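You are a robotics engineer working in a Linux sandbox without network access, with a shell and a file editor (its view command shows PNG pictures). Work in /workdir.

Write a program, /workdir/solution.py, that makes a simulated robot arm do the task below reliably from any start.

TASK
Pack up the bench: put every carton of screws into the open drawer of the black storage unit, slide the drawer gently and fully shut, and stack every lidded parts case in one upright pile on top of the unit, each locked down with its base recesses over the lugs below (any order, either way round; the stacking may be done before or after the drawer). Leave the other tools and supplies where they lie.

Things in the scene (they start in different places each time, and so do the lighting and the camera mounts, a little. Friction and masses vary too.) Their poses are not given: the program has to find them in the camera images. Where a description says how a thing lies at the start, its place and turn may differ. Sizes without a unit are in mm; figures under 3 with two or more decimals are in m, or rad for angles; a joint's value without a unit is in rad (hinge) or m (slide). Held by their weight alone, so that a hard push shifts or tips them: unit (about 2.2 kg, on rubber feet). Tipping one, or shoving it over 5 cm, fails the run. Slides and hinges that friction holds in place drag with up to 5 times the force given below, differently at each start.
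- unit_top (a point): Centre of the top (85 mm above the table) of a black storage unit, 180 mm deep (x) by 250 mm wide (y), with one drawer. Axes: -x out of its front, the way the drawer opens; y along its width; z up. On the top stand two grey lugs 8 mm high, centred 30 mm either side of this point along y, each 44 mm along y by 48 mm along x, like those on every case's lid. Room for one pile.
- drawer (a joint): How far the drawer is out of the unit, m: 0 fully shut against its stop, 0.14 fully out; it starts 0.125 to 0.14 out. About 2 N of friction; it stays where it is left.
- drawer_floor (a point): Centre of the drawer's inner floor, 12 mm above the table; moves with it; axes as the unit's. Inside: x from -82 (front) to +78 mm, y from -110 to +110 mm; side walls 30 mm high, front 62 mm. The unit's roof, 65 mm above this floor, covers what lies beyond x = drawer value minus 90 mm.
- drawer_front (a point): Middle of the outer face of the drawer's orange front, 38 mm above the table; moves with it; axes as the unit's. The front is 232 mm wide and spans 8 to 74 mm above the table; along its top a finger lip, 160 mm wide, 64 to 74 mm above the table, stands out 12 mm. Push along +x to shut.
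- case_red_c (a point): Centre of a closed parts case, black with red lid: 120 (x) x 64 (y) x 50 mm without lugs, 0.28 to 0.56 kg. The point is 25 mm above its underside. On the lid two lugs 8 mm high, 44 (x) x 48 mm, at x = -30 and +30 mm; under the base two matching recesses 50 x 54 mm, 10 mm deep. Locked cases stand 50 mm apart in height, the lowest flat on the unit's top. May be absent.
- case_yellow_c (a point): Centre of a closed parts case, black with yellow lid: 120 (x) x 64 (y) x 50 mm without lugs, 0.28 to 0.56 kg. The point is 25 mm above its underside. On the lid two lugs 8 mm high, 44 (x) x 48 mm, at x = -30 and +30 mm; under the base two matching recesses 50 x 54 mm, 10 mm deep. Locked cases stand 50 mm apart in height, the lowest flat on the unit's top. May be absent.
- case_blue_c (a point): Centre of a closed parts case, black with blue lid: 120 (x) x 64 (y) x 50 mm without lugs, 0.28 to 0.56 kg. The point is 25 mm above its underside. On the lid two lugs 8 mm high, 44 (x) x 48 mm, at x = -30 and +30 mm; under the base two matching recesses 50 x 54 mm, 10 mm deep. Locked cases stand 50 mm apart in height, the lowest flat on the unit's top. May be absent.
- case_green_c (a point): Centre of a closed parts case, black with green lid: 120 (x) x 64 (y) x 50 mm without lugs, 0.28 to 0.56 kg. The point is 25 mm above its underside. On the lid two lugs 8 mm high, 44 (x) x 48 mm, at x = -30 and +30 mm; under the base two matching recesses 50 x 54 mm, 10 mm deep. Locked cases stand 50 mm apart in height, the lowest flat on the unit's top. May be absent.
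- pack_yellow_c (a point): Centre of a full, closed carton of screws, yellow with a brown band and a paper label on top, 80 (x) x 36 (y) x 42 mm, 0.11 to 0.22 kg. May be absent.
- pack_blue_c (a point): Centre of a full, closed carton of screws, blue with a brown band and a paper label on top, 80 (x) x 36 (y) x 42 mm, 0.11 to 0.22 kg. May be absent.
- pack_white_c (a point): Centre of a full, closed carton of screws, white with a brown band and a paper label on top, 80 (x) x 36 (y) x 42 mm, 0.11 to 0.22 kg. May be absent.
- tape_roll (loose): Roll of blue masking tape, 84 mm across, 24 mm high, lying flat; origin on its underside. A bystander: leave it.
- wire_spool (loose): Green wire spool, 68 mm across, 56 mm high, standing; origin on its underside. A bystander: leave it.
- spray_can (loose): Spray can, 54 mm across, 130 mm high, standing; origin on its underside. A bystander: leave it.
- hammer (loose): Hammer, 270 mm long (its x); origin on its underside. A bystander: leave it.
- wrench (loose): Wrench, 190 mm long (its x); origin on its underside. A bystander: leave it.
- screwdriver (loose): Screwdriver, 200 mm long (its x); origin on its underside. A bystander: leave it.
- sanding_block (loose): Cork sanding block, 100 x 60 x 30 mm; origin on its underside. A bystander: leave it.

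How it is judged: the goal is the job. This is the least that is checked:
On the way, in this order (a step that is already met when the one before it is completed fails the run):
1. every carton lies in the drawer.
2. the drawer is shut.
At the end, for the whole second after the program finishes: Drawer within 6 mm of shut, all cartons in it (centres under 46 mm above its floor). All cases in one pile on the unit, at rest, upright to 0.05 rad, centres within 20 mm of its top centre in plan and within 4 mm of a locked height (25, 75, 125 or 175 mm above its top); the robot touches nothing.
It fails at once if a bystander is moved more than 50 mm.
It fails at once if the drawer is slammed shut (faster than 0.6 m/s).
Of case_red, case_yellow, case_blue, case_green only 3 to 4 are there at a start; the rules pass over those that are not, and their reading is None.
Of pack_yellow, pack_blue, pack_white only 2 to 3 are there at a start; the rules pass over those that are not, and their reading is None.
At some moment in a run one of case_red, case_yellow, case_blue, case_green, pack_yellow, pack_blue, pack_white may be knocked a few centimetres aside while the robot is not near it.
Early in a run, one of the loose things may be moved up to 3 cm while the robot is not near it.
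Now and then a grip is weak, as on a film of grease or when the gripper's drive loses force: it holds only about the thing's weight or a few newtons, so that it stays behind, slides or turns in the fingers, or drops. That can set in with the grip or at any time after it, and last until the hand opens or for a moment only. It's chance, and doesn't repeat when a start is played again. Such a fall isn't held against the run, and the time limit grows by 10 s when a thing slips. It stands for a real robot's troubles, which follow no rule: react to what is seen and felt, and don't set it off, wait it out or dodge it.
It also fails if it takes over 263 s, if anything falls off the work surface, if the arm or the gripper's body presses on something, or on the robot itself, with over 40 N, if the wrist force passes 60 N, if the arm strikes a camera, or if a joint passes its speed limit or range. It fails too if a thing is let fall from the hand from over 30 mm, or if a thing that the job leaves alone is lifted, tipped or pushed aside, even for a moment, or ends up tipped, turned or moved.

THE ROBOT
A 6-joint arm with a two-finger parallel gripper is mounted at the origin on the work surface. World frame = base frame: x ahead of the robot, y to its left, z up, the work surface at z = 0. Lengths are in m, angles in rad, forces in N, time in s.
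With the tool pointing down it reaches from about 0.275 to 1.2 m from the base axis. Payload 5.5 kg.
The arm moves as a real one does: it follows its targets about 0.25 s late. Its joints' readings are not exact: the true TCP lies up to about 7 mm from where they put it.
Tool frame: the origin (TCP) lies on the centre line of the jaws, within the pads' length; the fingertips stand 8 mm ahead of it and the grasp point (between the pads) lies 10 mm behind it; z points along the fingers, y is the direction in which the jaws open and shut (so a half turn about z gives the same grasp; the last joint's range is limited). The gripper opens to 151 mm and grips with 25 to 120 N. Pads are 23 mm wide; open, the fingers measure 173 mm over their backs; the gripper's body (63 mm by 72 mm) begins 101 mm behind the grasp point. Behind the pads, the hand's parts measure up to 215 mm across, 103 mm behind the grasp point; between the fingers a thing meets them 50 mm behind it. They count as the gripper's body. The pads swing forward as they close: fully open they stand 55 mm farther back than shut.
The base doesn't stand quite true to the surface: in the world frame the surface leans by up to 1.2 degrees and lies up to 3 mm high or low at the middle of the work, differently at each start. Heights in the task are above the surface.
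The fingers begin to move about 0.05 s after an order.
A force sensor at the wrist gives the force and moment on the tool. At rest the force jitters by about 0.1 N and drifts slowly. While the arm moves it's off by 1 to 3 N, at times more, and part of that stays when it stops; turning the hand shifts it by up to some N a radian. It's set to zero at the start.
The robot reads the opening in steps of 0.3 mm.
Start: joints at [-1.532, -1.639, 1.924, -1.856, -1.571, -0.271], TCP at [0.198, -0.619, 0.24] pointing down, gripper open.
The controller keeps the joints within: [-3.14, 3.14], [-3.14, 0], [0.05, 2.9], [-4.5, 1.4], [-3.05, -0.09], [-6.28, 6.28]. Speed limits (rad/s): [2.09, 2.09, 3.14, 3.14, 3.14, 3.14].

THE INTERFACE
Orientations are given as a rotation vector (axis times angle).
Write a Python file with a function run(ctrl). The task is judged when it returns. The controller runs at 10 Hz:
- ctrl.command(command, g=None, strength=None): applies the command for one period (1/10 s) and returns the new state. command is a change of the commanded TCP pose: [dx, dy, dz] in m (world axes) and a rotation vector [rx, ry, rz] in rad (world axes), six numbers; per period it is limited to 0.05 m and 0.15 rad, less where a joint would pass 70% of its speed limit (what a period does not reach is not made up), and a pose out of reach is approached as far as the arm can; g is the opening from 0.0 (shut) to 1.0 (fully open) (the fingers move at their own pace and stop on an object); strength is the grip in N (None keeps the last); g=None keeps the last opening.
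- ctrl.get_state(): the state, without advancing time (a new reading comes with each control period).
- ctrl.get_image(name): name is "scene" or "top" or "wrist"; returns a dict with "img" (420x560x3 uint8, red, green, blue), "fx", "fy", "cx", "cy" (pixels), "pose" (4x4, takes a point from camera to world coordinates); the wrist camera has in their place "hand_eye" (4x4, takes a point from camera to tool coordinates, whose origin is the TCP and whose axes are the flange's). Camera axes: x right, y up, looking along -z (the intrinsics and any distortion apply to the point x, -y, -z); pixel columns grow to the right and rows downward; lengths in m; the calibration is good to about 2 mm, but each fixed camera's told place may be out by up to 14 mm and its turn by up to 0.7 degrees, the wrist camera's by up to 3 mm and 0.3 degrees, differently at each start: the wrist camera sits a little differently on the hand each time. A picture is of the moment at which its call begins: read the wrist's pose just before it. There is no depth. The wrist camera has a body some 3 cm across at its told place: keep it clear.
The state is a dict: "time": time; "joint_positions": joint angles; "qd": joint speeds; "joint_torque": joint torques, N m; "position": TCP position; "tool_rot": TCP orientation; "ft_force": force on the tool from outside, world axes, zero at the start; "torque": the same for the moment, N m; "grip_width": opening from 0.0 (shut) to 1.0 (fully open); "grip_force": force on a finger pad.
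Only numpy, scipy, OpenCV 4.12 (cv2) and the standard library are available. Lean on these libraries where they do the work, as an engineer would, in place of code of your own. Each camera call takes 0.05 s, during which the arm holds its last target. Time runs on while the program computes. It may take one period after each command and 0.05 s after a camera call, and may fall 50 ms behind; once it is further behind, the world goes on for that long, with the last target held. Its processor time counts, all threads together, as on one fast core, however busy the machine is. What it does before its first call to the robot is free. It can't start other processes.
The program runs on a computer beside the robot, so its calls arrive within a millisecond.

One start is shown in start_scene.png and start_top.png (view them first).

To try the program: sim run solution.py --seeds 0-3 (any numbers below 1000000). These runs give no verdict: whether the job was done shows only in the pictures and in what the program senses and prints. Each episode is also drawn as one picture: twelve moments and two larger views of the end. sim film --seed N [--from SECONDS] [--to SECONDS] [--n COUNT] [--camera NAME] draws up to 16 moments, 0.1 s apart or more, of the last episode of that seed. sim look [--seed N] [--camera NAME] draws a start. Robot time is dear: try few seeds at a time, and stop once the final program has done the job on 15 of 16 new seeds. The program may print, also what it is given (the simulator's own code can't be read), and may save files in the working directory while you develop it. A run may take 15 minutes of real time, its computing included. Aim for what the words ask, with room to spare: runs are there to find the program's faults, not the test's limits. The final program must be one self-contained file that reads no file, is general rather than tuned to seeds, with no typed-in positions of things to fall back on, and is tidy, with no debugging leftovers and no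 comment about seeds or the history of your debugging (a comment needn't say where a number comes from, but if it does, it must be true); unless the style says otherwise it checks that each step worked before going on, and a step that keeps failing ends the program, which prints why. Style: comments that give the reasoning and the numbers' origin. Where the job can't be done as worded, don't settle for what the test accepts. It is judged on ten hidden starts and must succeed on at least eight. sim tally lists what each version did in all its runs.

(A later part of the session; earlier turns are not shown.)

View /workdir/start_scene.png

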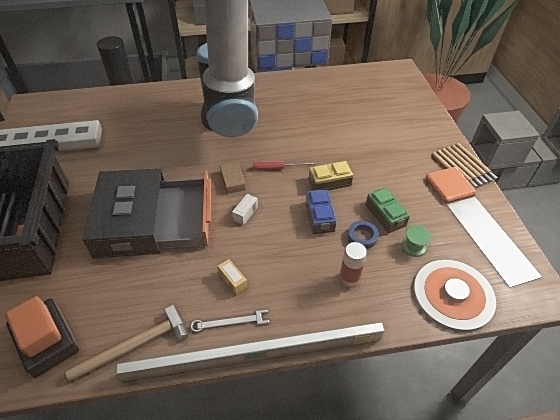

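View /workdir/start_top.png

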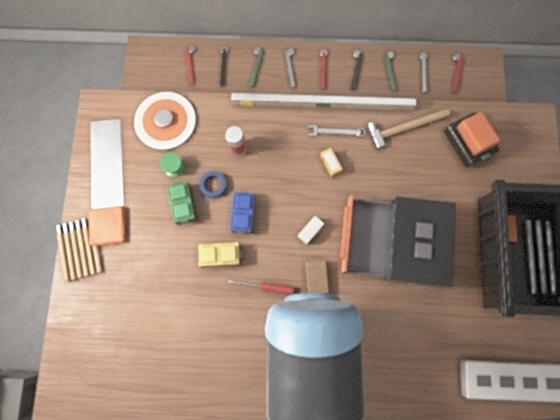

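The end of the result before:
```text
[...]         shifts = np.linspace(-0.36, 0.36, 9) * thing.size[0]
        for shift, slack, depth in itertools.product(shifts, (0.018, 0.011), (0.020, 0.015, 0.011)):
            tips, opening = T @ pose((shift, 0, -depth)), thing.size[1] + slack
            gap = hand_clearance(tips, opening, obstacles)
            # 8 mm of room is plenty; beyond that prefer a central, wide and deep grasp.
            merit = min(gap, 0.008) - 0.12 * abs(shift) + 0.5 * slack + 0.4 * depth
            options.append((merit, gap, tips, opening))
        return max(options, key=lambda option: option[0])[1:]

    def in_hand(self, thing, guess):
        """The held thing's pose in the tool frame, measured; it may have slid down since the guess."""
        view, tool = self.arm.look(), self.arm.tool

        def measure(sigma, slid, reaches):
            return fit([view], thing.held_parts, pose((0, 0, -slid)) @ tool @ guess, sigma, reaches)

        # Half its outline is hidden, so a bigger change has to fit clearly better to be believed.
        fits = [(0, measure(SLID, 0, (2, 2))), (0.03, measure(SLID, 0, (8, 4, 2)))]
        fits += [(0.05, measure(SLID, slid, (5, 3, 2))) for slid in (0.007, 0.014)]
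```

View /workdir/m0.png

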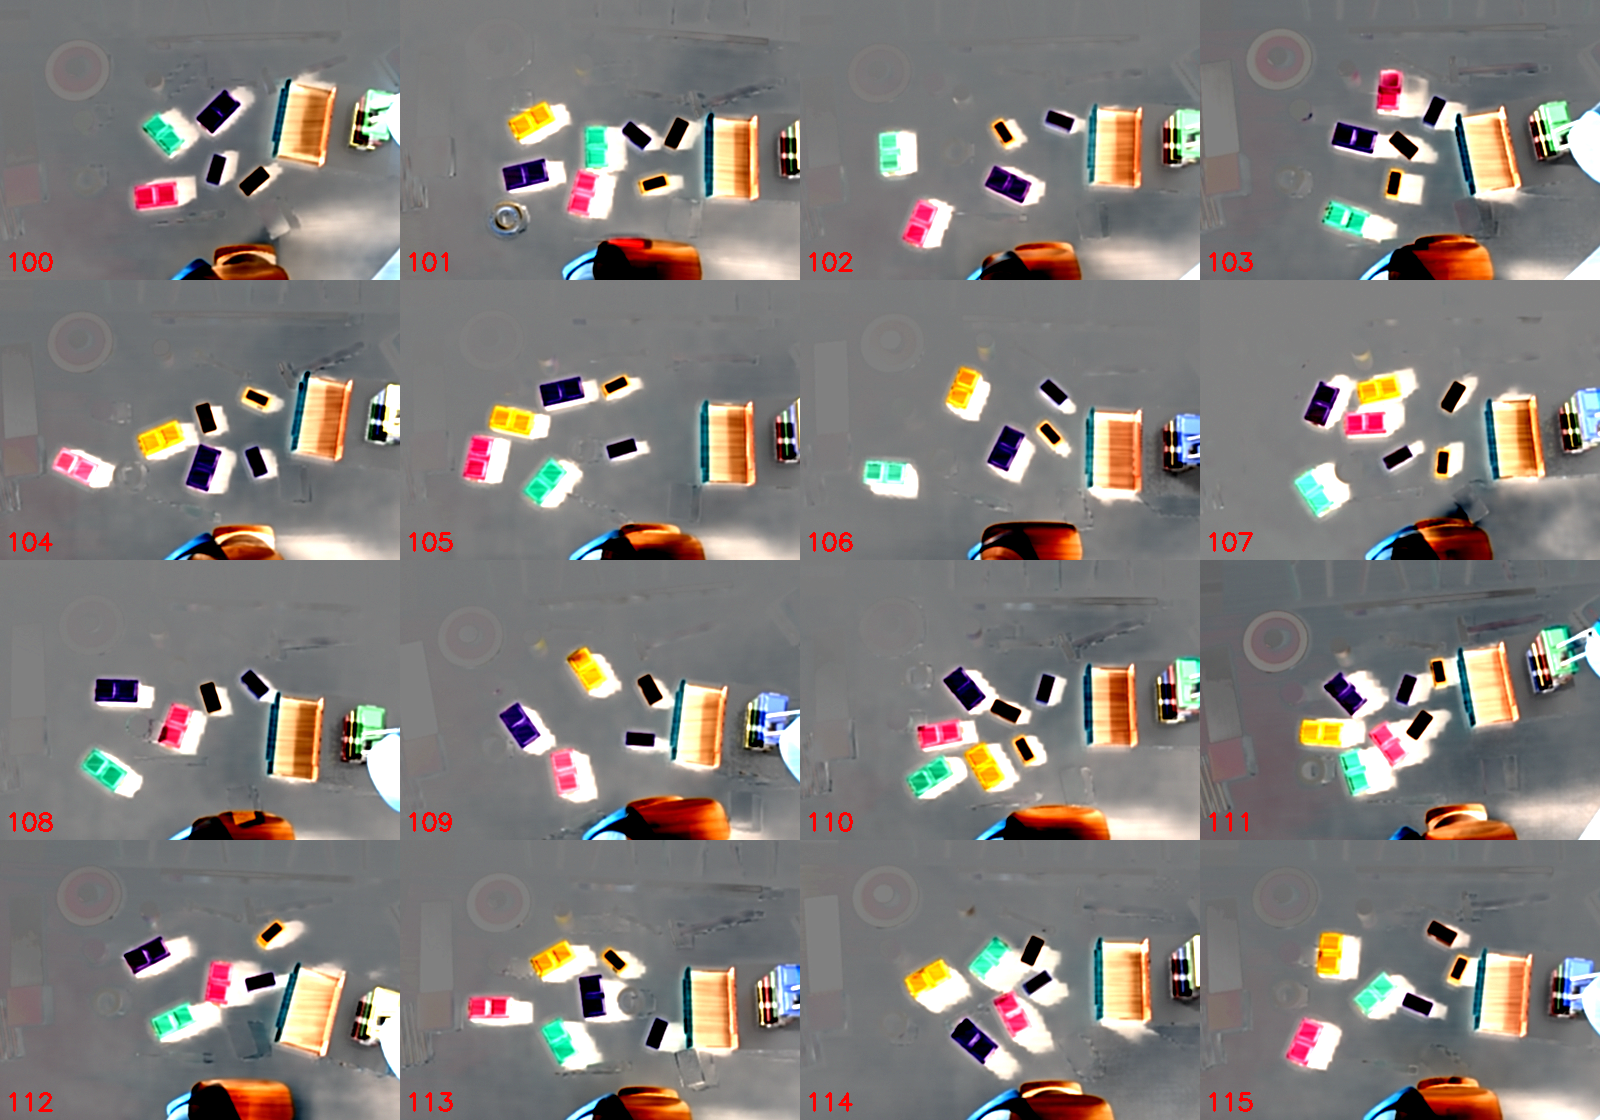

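```bash
cd /workdir; sim film --seed 101 --from 0 --to 183 --n 16 --camera top;  sim film --seed 113 --from 0 --to 168 --n 16 --camera top; ls -t pics | head -2; python3 -c "
import cv2,glob,os
for f in sorted(glob.glob('pics/*'),key=os.path.getmtime)[-2:]:print(f,cv2.imread(f).shape)"; cp $(ls -t pics/part*_101.png | head -1) m1.png
```

View /workdir/m1.png

```text
picture: /workdir/pics/part_17_101.png
picture: /workdir/pics/part_18_113.png
part_18_113.png
part_17_101.png
pics/part_17_101.png (900, 1200, 3)
pics/part_18_113.png (900, 1200, 3)
```

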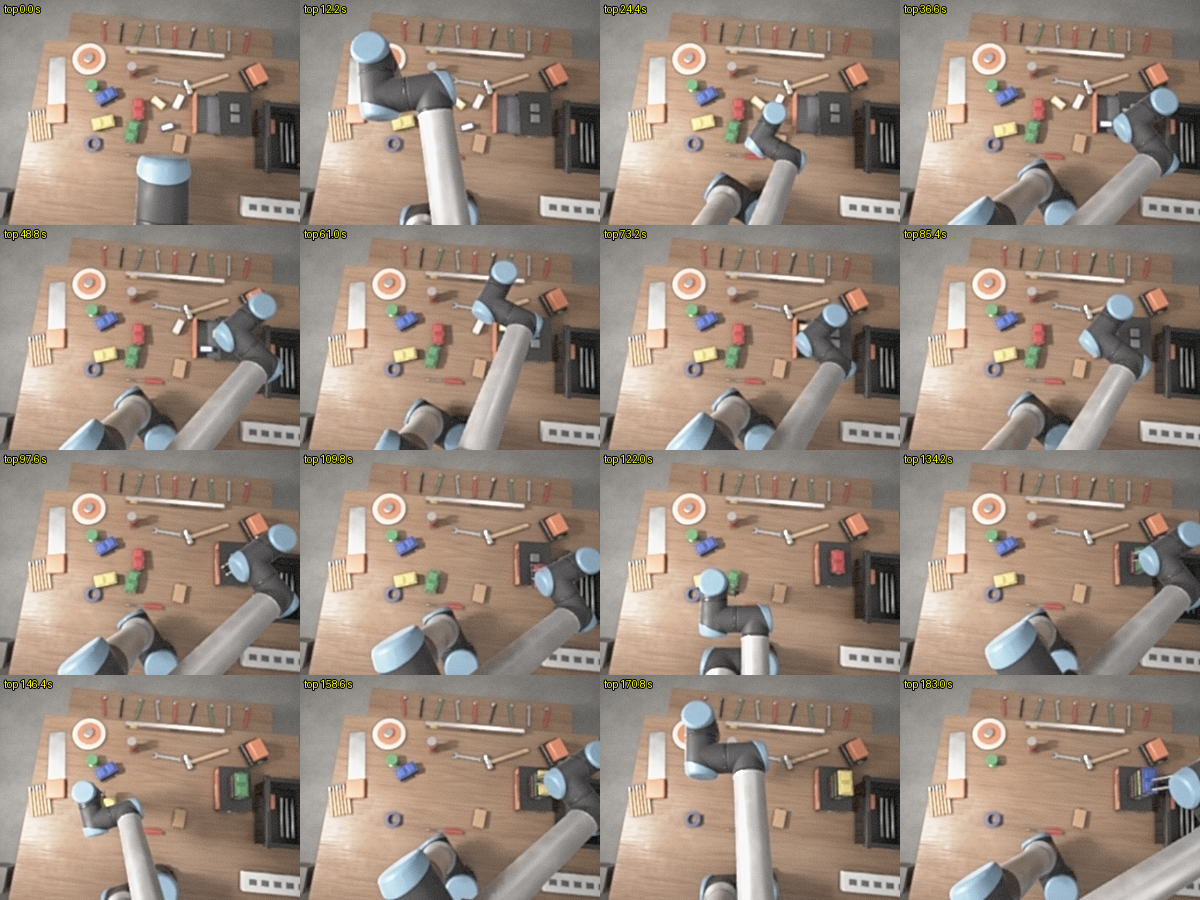

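```bash
cd /workdir; cat > tp.py <<'E'
import subprocess,cv2,numpy as np
def fr(s,a,b):
    p=subprocess.check_output(f'sim film --seed {s} --from {a} --to {b} --n 2 --camera top',shell=True,text=True).split()[-1]
    im=cv2.imread(p);return im[:,:600],im[:,600:]
for s,ts,(x,y) in((101,(0,24,37,134,158,183),(187,288)),(113,(0,10,50,100,140,168),(372,298))):
    F=[f for i in (0,2,4) for f in fr(s,ts[i],ts[i+1])]
    C=[f[y-36:y+36,x-36:x+36] for f in F]
    g=lambda c:cv2.cvtColor(c,cv2.COLOR_BGR2GRAY).astype(np.float32)
    m=np.zeros((72,72),np.uint8); m[30:58,14:58]=1
    for t,c in zip(ts,C):
        try: print(s,t,cv2.findTransformECC(g(C[0]),g(c),np.eye(2,3,dtype=np.float32),0,(3,100,1e-5),m,1)[1][:,2].round(2))
        except Exception as e: print(s,t,'n/a')
    cv2.imwrite(f'r{s}.png',np.hstack([cv2.resize(c,None,fx=3.5,fy=3.5) for c in C]))
cv2.imwrite('m1.png',np.vstack([cv2.imread('r101.png'),cv2.imread('r113.png')]))
E
python3 tp.py
```

View /workdir/m1.png

```text
101 0 [0. 0.]
101 24 [-0.12  0.01]
101 37 [-0.41  0.85]
101 134 [-0.42  0.8 ]
101 158 [-0.56  0.99]
101 183 [-0.52  1.06]
113 0 [ 0. -0.]
113 10 [0.06 0.  ]
113 50 [-0.   -0.07]
113 100 [-0.01  0.5 ]
113 140 [-0.02  0.21]
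113 168 [0.01 0.52]
```

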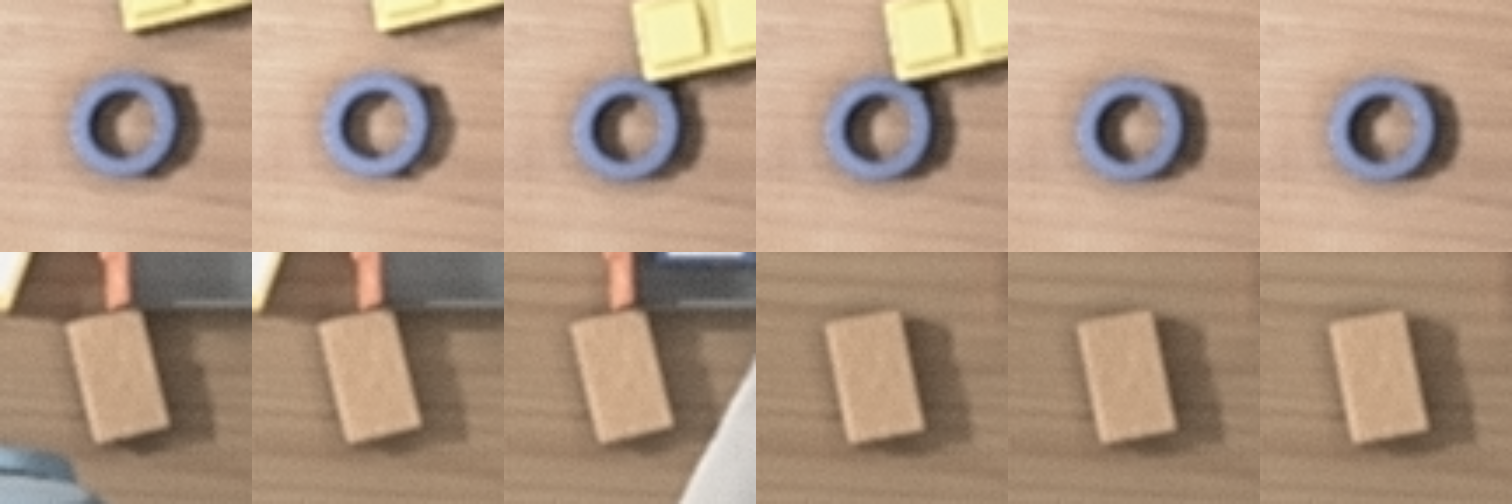

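```bash
cd /workdir; ls -ltr --time-style=full-iso pics | grep -E "film_" | awk '{print $7,$9}' | cut -c1-8,19- | head -70 | column -c 200; ls *.txt *.log 2>/dev/null; cat mkdev.py | head -60
python3 - <<'E'
import subprocess,cv2,numpy as np
t=[]
for s in (5,6,7,8,22,21):
    r=subprocess.run(f'sim film --seed {s} --n 2 --camera top',shell=True,text=True,capture_output=True); print(r.stdout,r.stderr)
    im=cv2.imread(r.stdout.split()[-1]);a,b=im[:,:600],im[:,600:]
    g=lambda x:cv2.GaussianBlur(x,(0,0),0.7).astype(float)
    d=np.clip(128+3*(g(b)-g(a)),0,255).astype(np.uint8)
    r=np.hstack([x[:350,60:560] for x in (a,b,d)]); cv2.putText(r,str(s),(5,340),0,1,(0,0,255),2); t.append(r)
cv2.imwrite('m1.png',np.vstack(t))
E
```

View /workdir/m1.png

```text
final.txt
o.txt
# development build: the solution plus a recorder of pictures and states
s=open('solution.py').read().replace('def run(ctrl):\n    job','def run_solution(ctrl):\n    job')
s+='''
import pickle,sys,traceback
class Rec:
    def __init__(s,c): s.c=c;s.S=[];s.n=0;s.was=False;s.inj=0;s.I=[]
    def command(s,*a,**k):
        a=list(a)
        if s.S:
            st=s.S[-1];holding=st['grip_force']>40 and st['grip_width']>.15
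            if holding and not s.was: s.n+=1
            s.was=holding
            y=DROP.get(s.n)
            if holding and y is not None and st['position'][2]>.12 and st['position'][1]<y:
                s.inj=3;DROP.pop(s.n);print('INJECT',st['time'],st['position'])
            if s.inj:
                s.inj-=1;a[1]=st['grip_width']+.05 if s.inj else 0
        r=s.c.command(*a,**k);s.S.append(r);return r
    def get_state(s): return s.c.get_state()
    def get_image(s,n):
        st=s.c.get_state();r=s.c.get_image(n);s.I.append((n,st,r,[sys._getframe(k).f_code.co_name for k in (2,3)]));return r
def run(ctrl):
    r=Rec(ctrl)
    try: run_solution(r)
    finally:
        k=int(abs(r.I[0][2]["pose"][0,3])*1e6);pickle.dump((r.I,r.S),open(f"d/r_{k}.pkl","wb"));print("KEY",k)
'''
import os;s+='\nDROP='+os.environ.get('DROP','{}')+'\n'
if os.environ.get('CLEAR'): s=s.replace('if self.plan_grasp(thing)[0] < 0 and','if (self.plan_grasp(thing)[0] < 0 or (thing.tries==1 and thing.colour==%r)) and'%os.environ['CLEAR'])
if os.environ.get('STACK'): s=s.replace('if self.plan_push()[0] < 0.004:','if True:')
open('dev.py','w').write(s)
picture: /workdir/pics/part_25_5.png
 
picture: /workdir/pics/part_26_6.png
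 
picture: /workdir/pics/part_27_7.png
 
picture: /workdir/pics/part_28_8.png
 
picture: /workdir/pics/part_29_22.png
 
picture: /workdir/pics/part_30_21.png
 
bash: column: command not found
```

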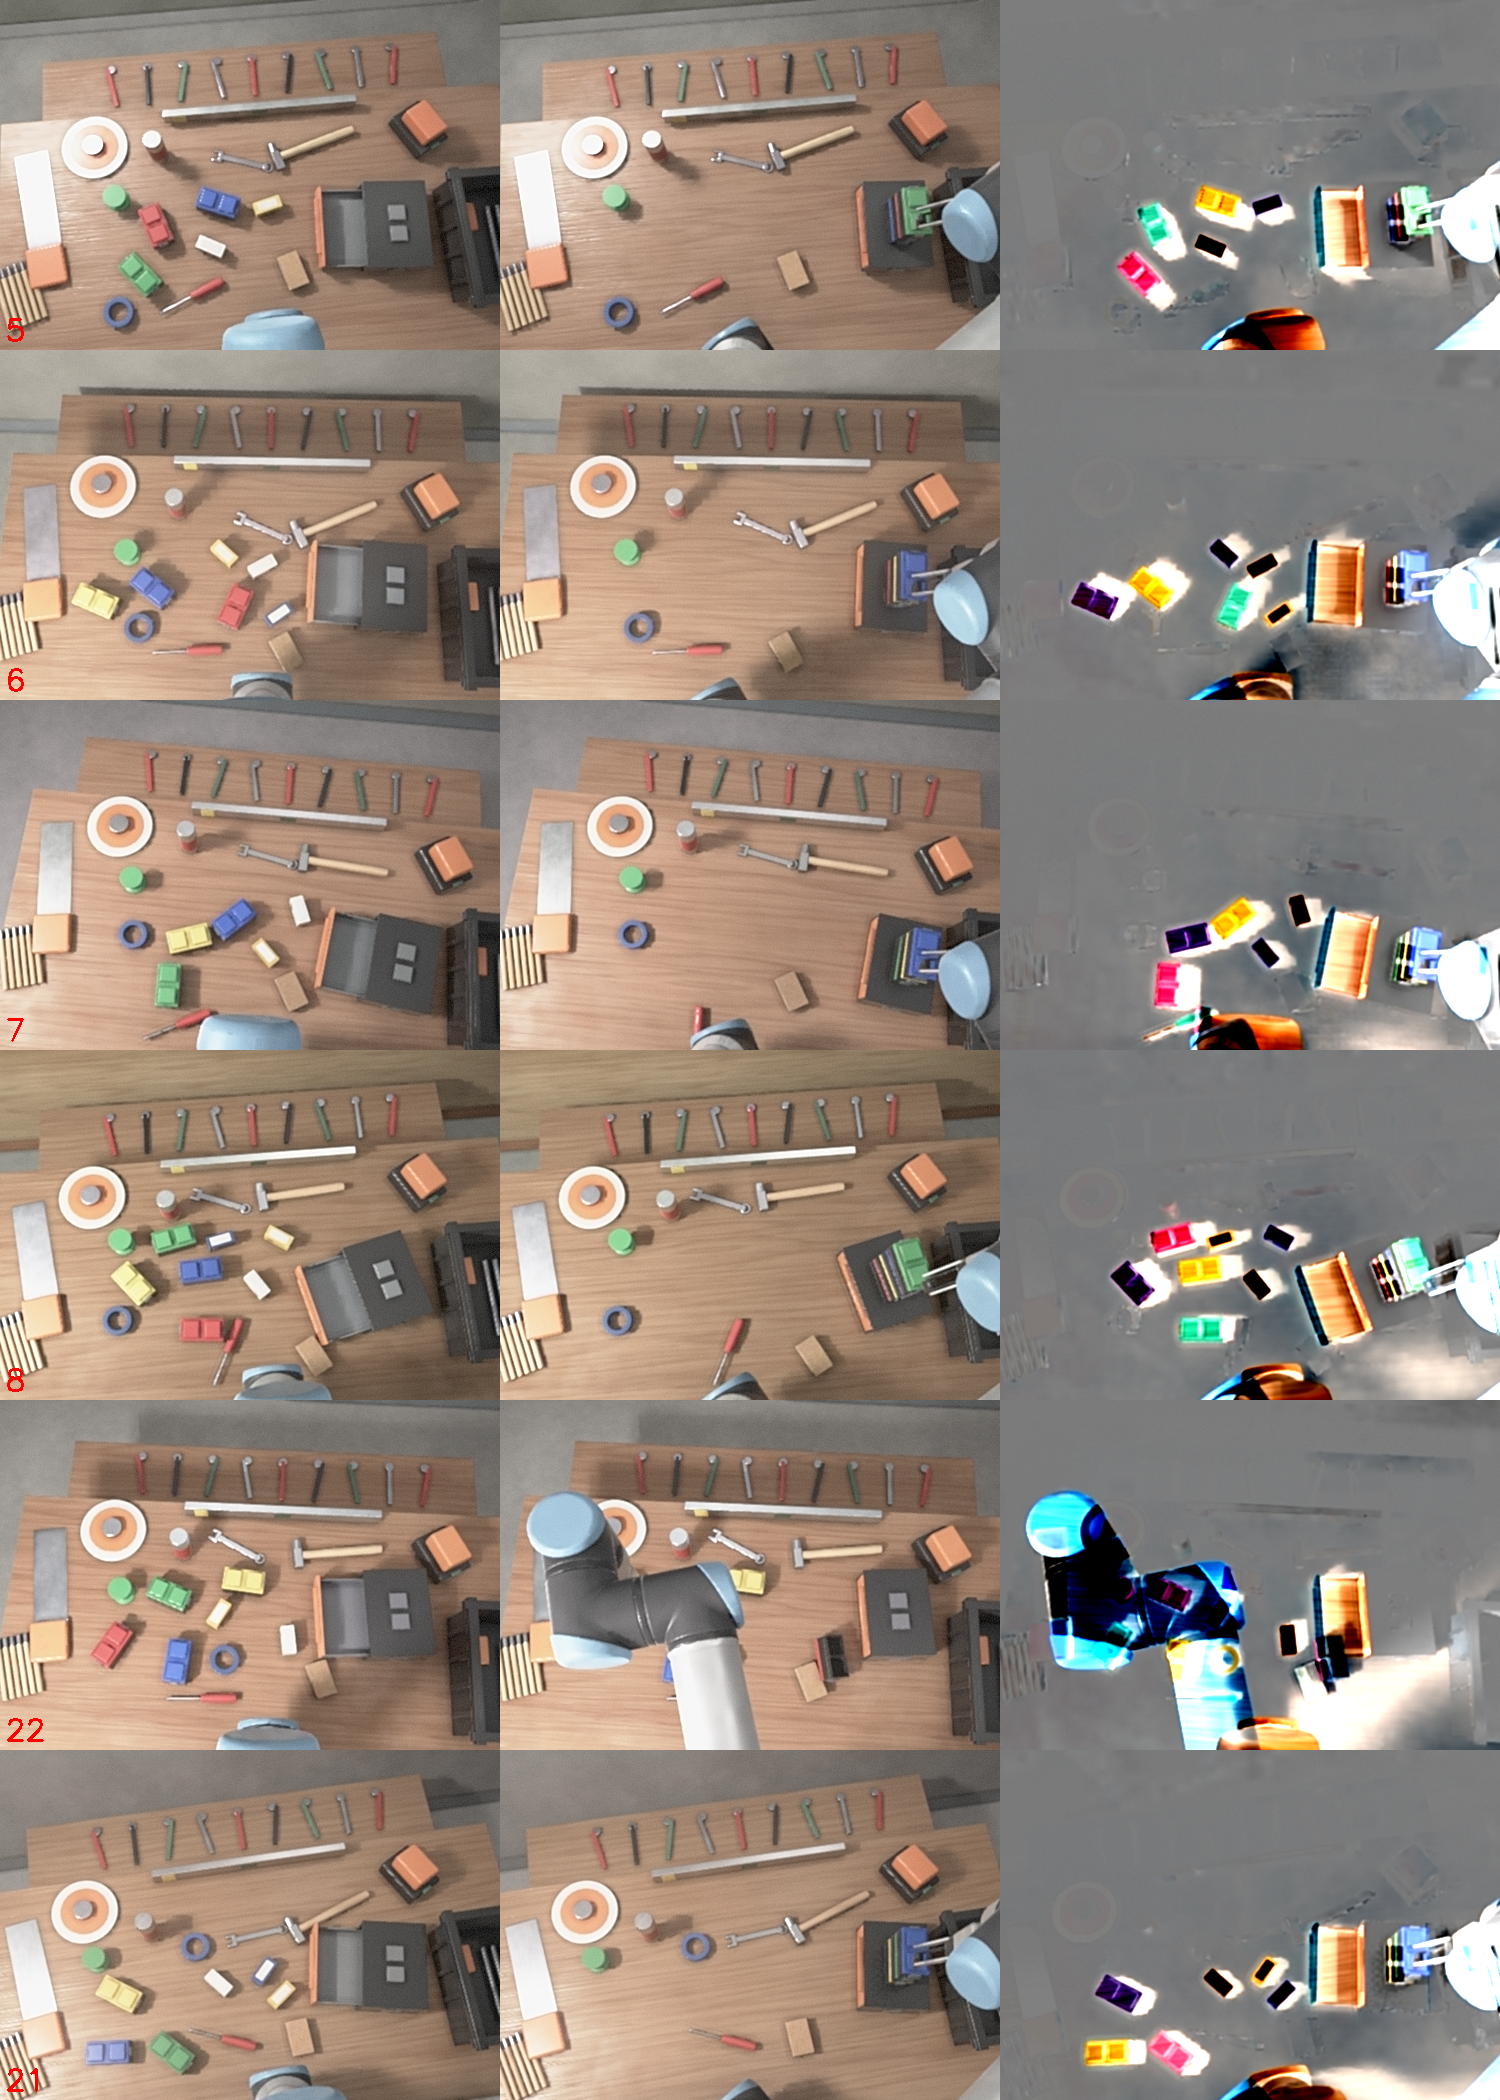

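```bash
cd /workdir; cp $(sim film --seed 7 --n 16 --camera scene | sed 's/picture: //') m1.png; cp $(sim film --seed 7 --n 16 --camera top | sed 's/picture: //') m2.png
```

View /workdir/m2.png

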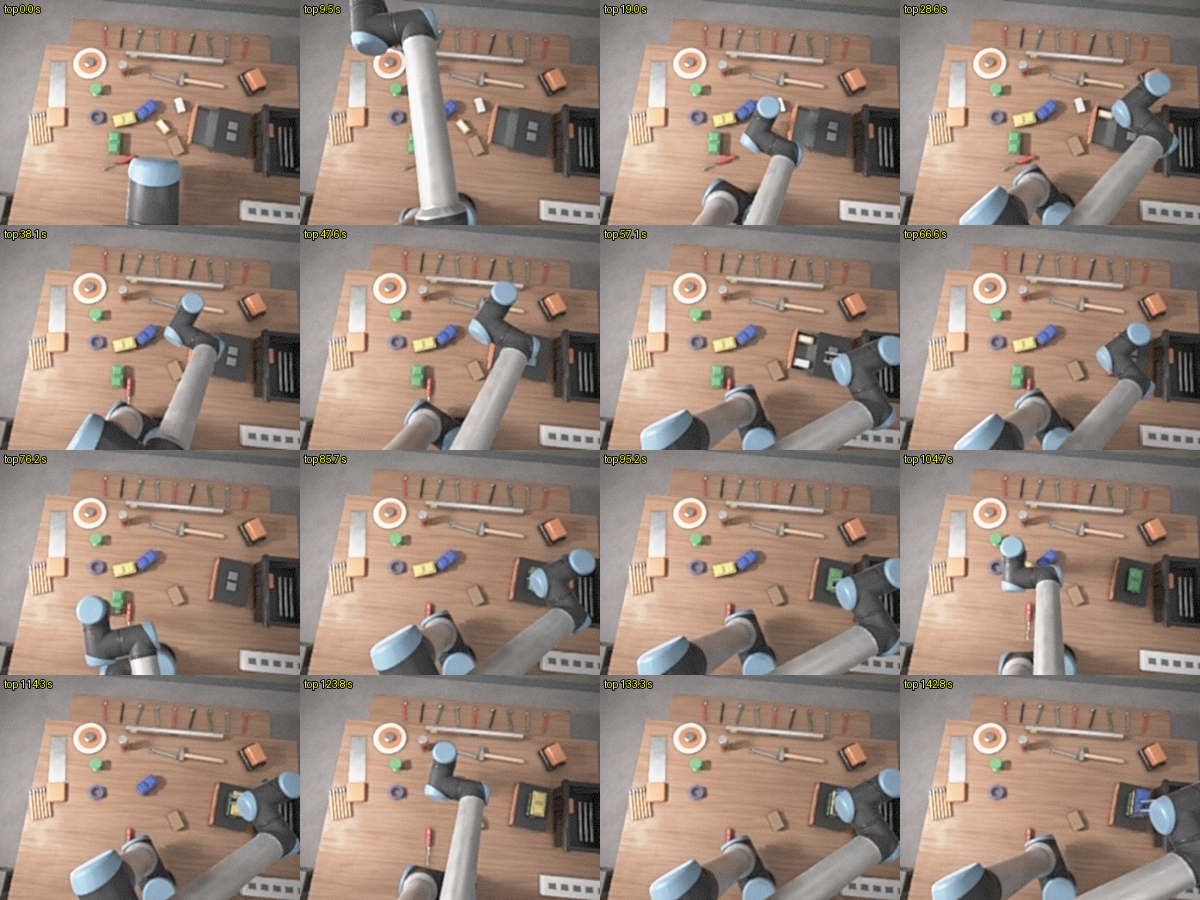

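```bash
cd /workdir; cp $(sim film --seed 7 --from 28.6 --to 38 --n 12 --camera scene | sed 's/picture: //') m1.png; cp $(sim film --seed 108 --from 107 --to 113 --n 12 --camera scene | sed 's/picture: //') m2.png
```

View /workdir/m1.png

View /workdir/m2.png

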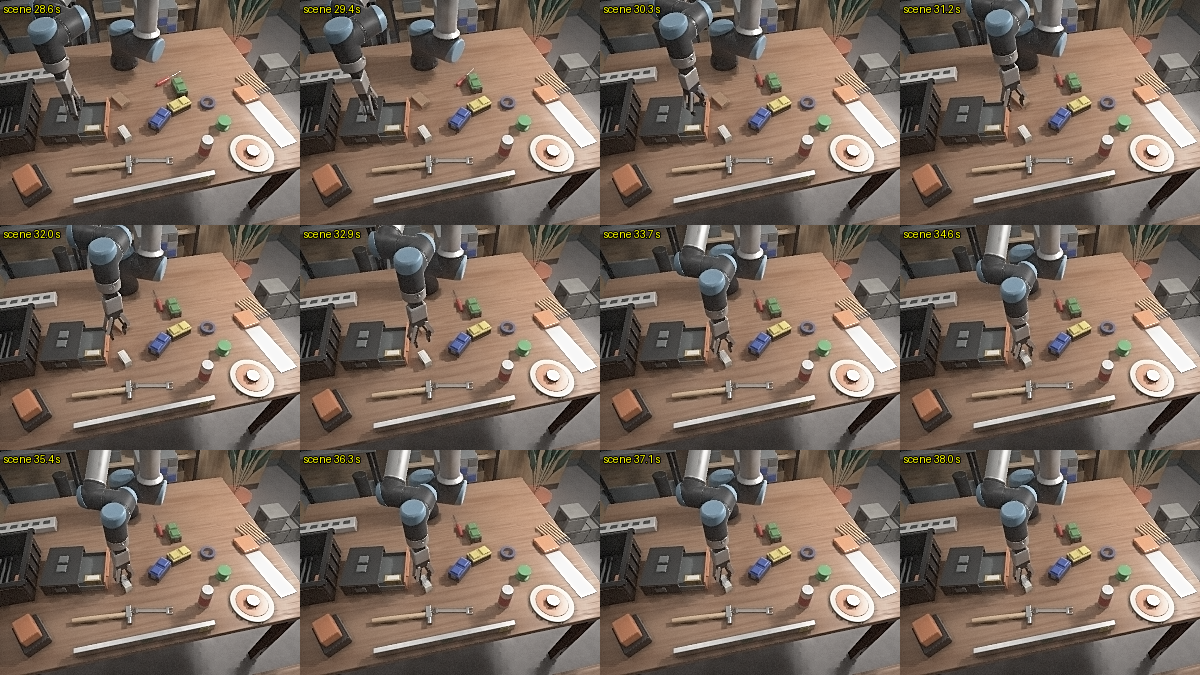

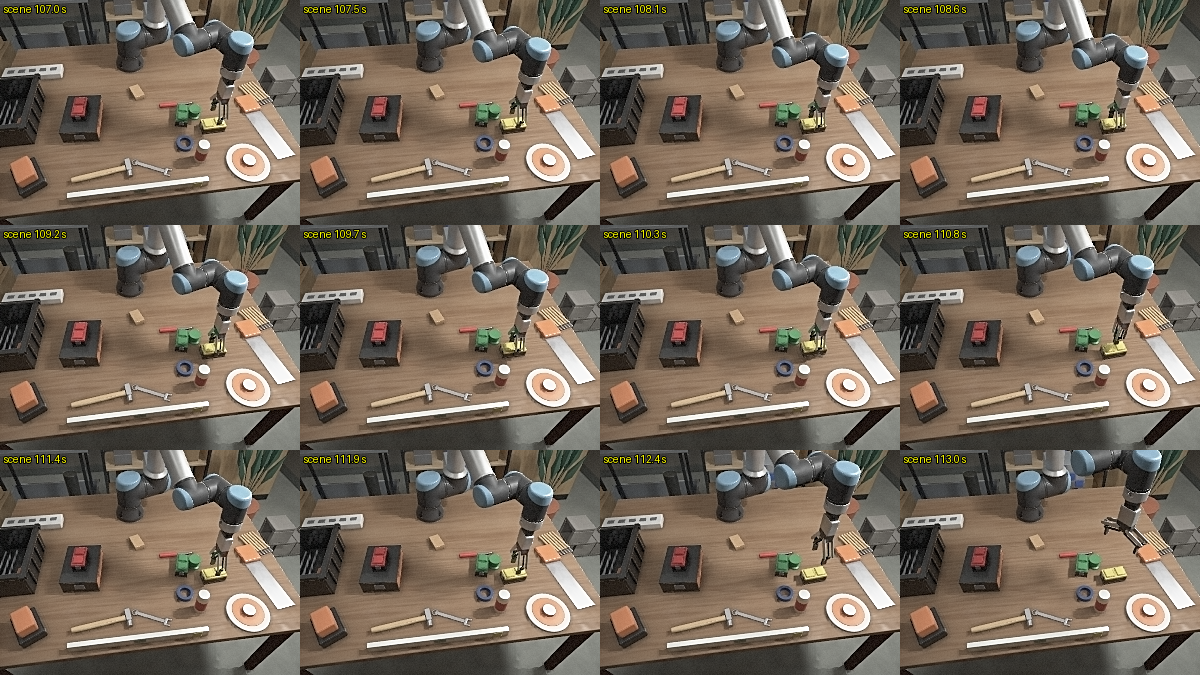

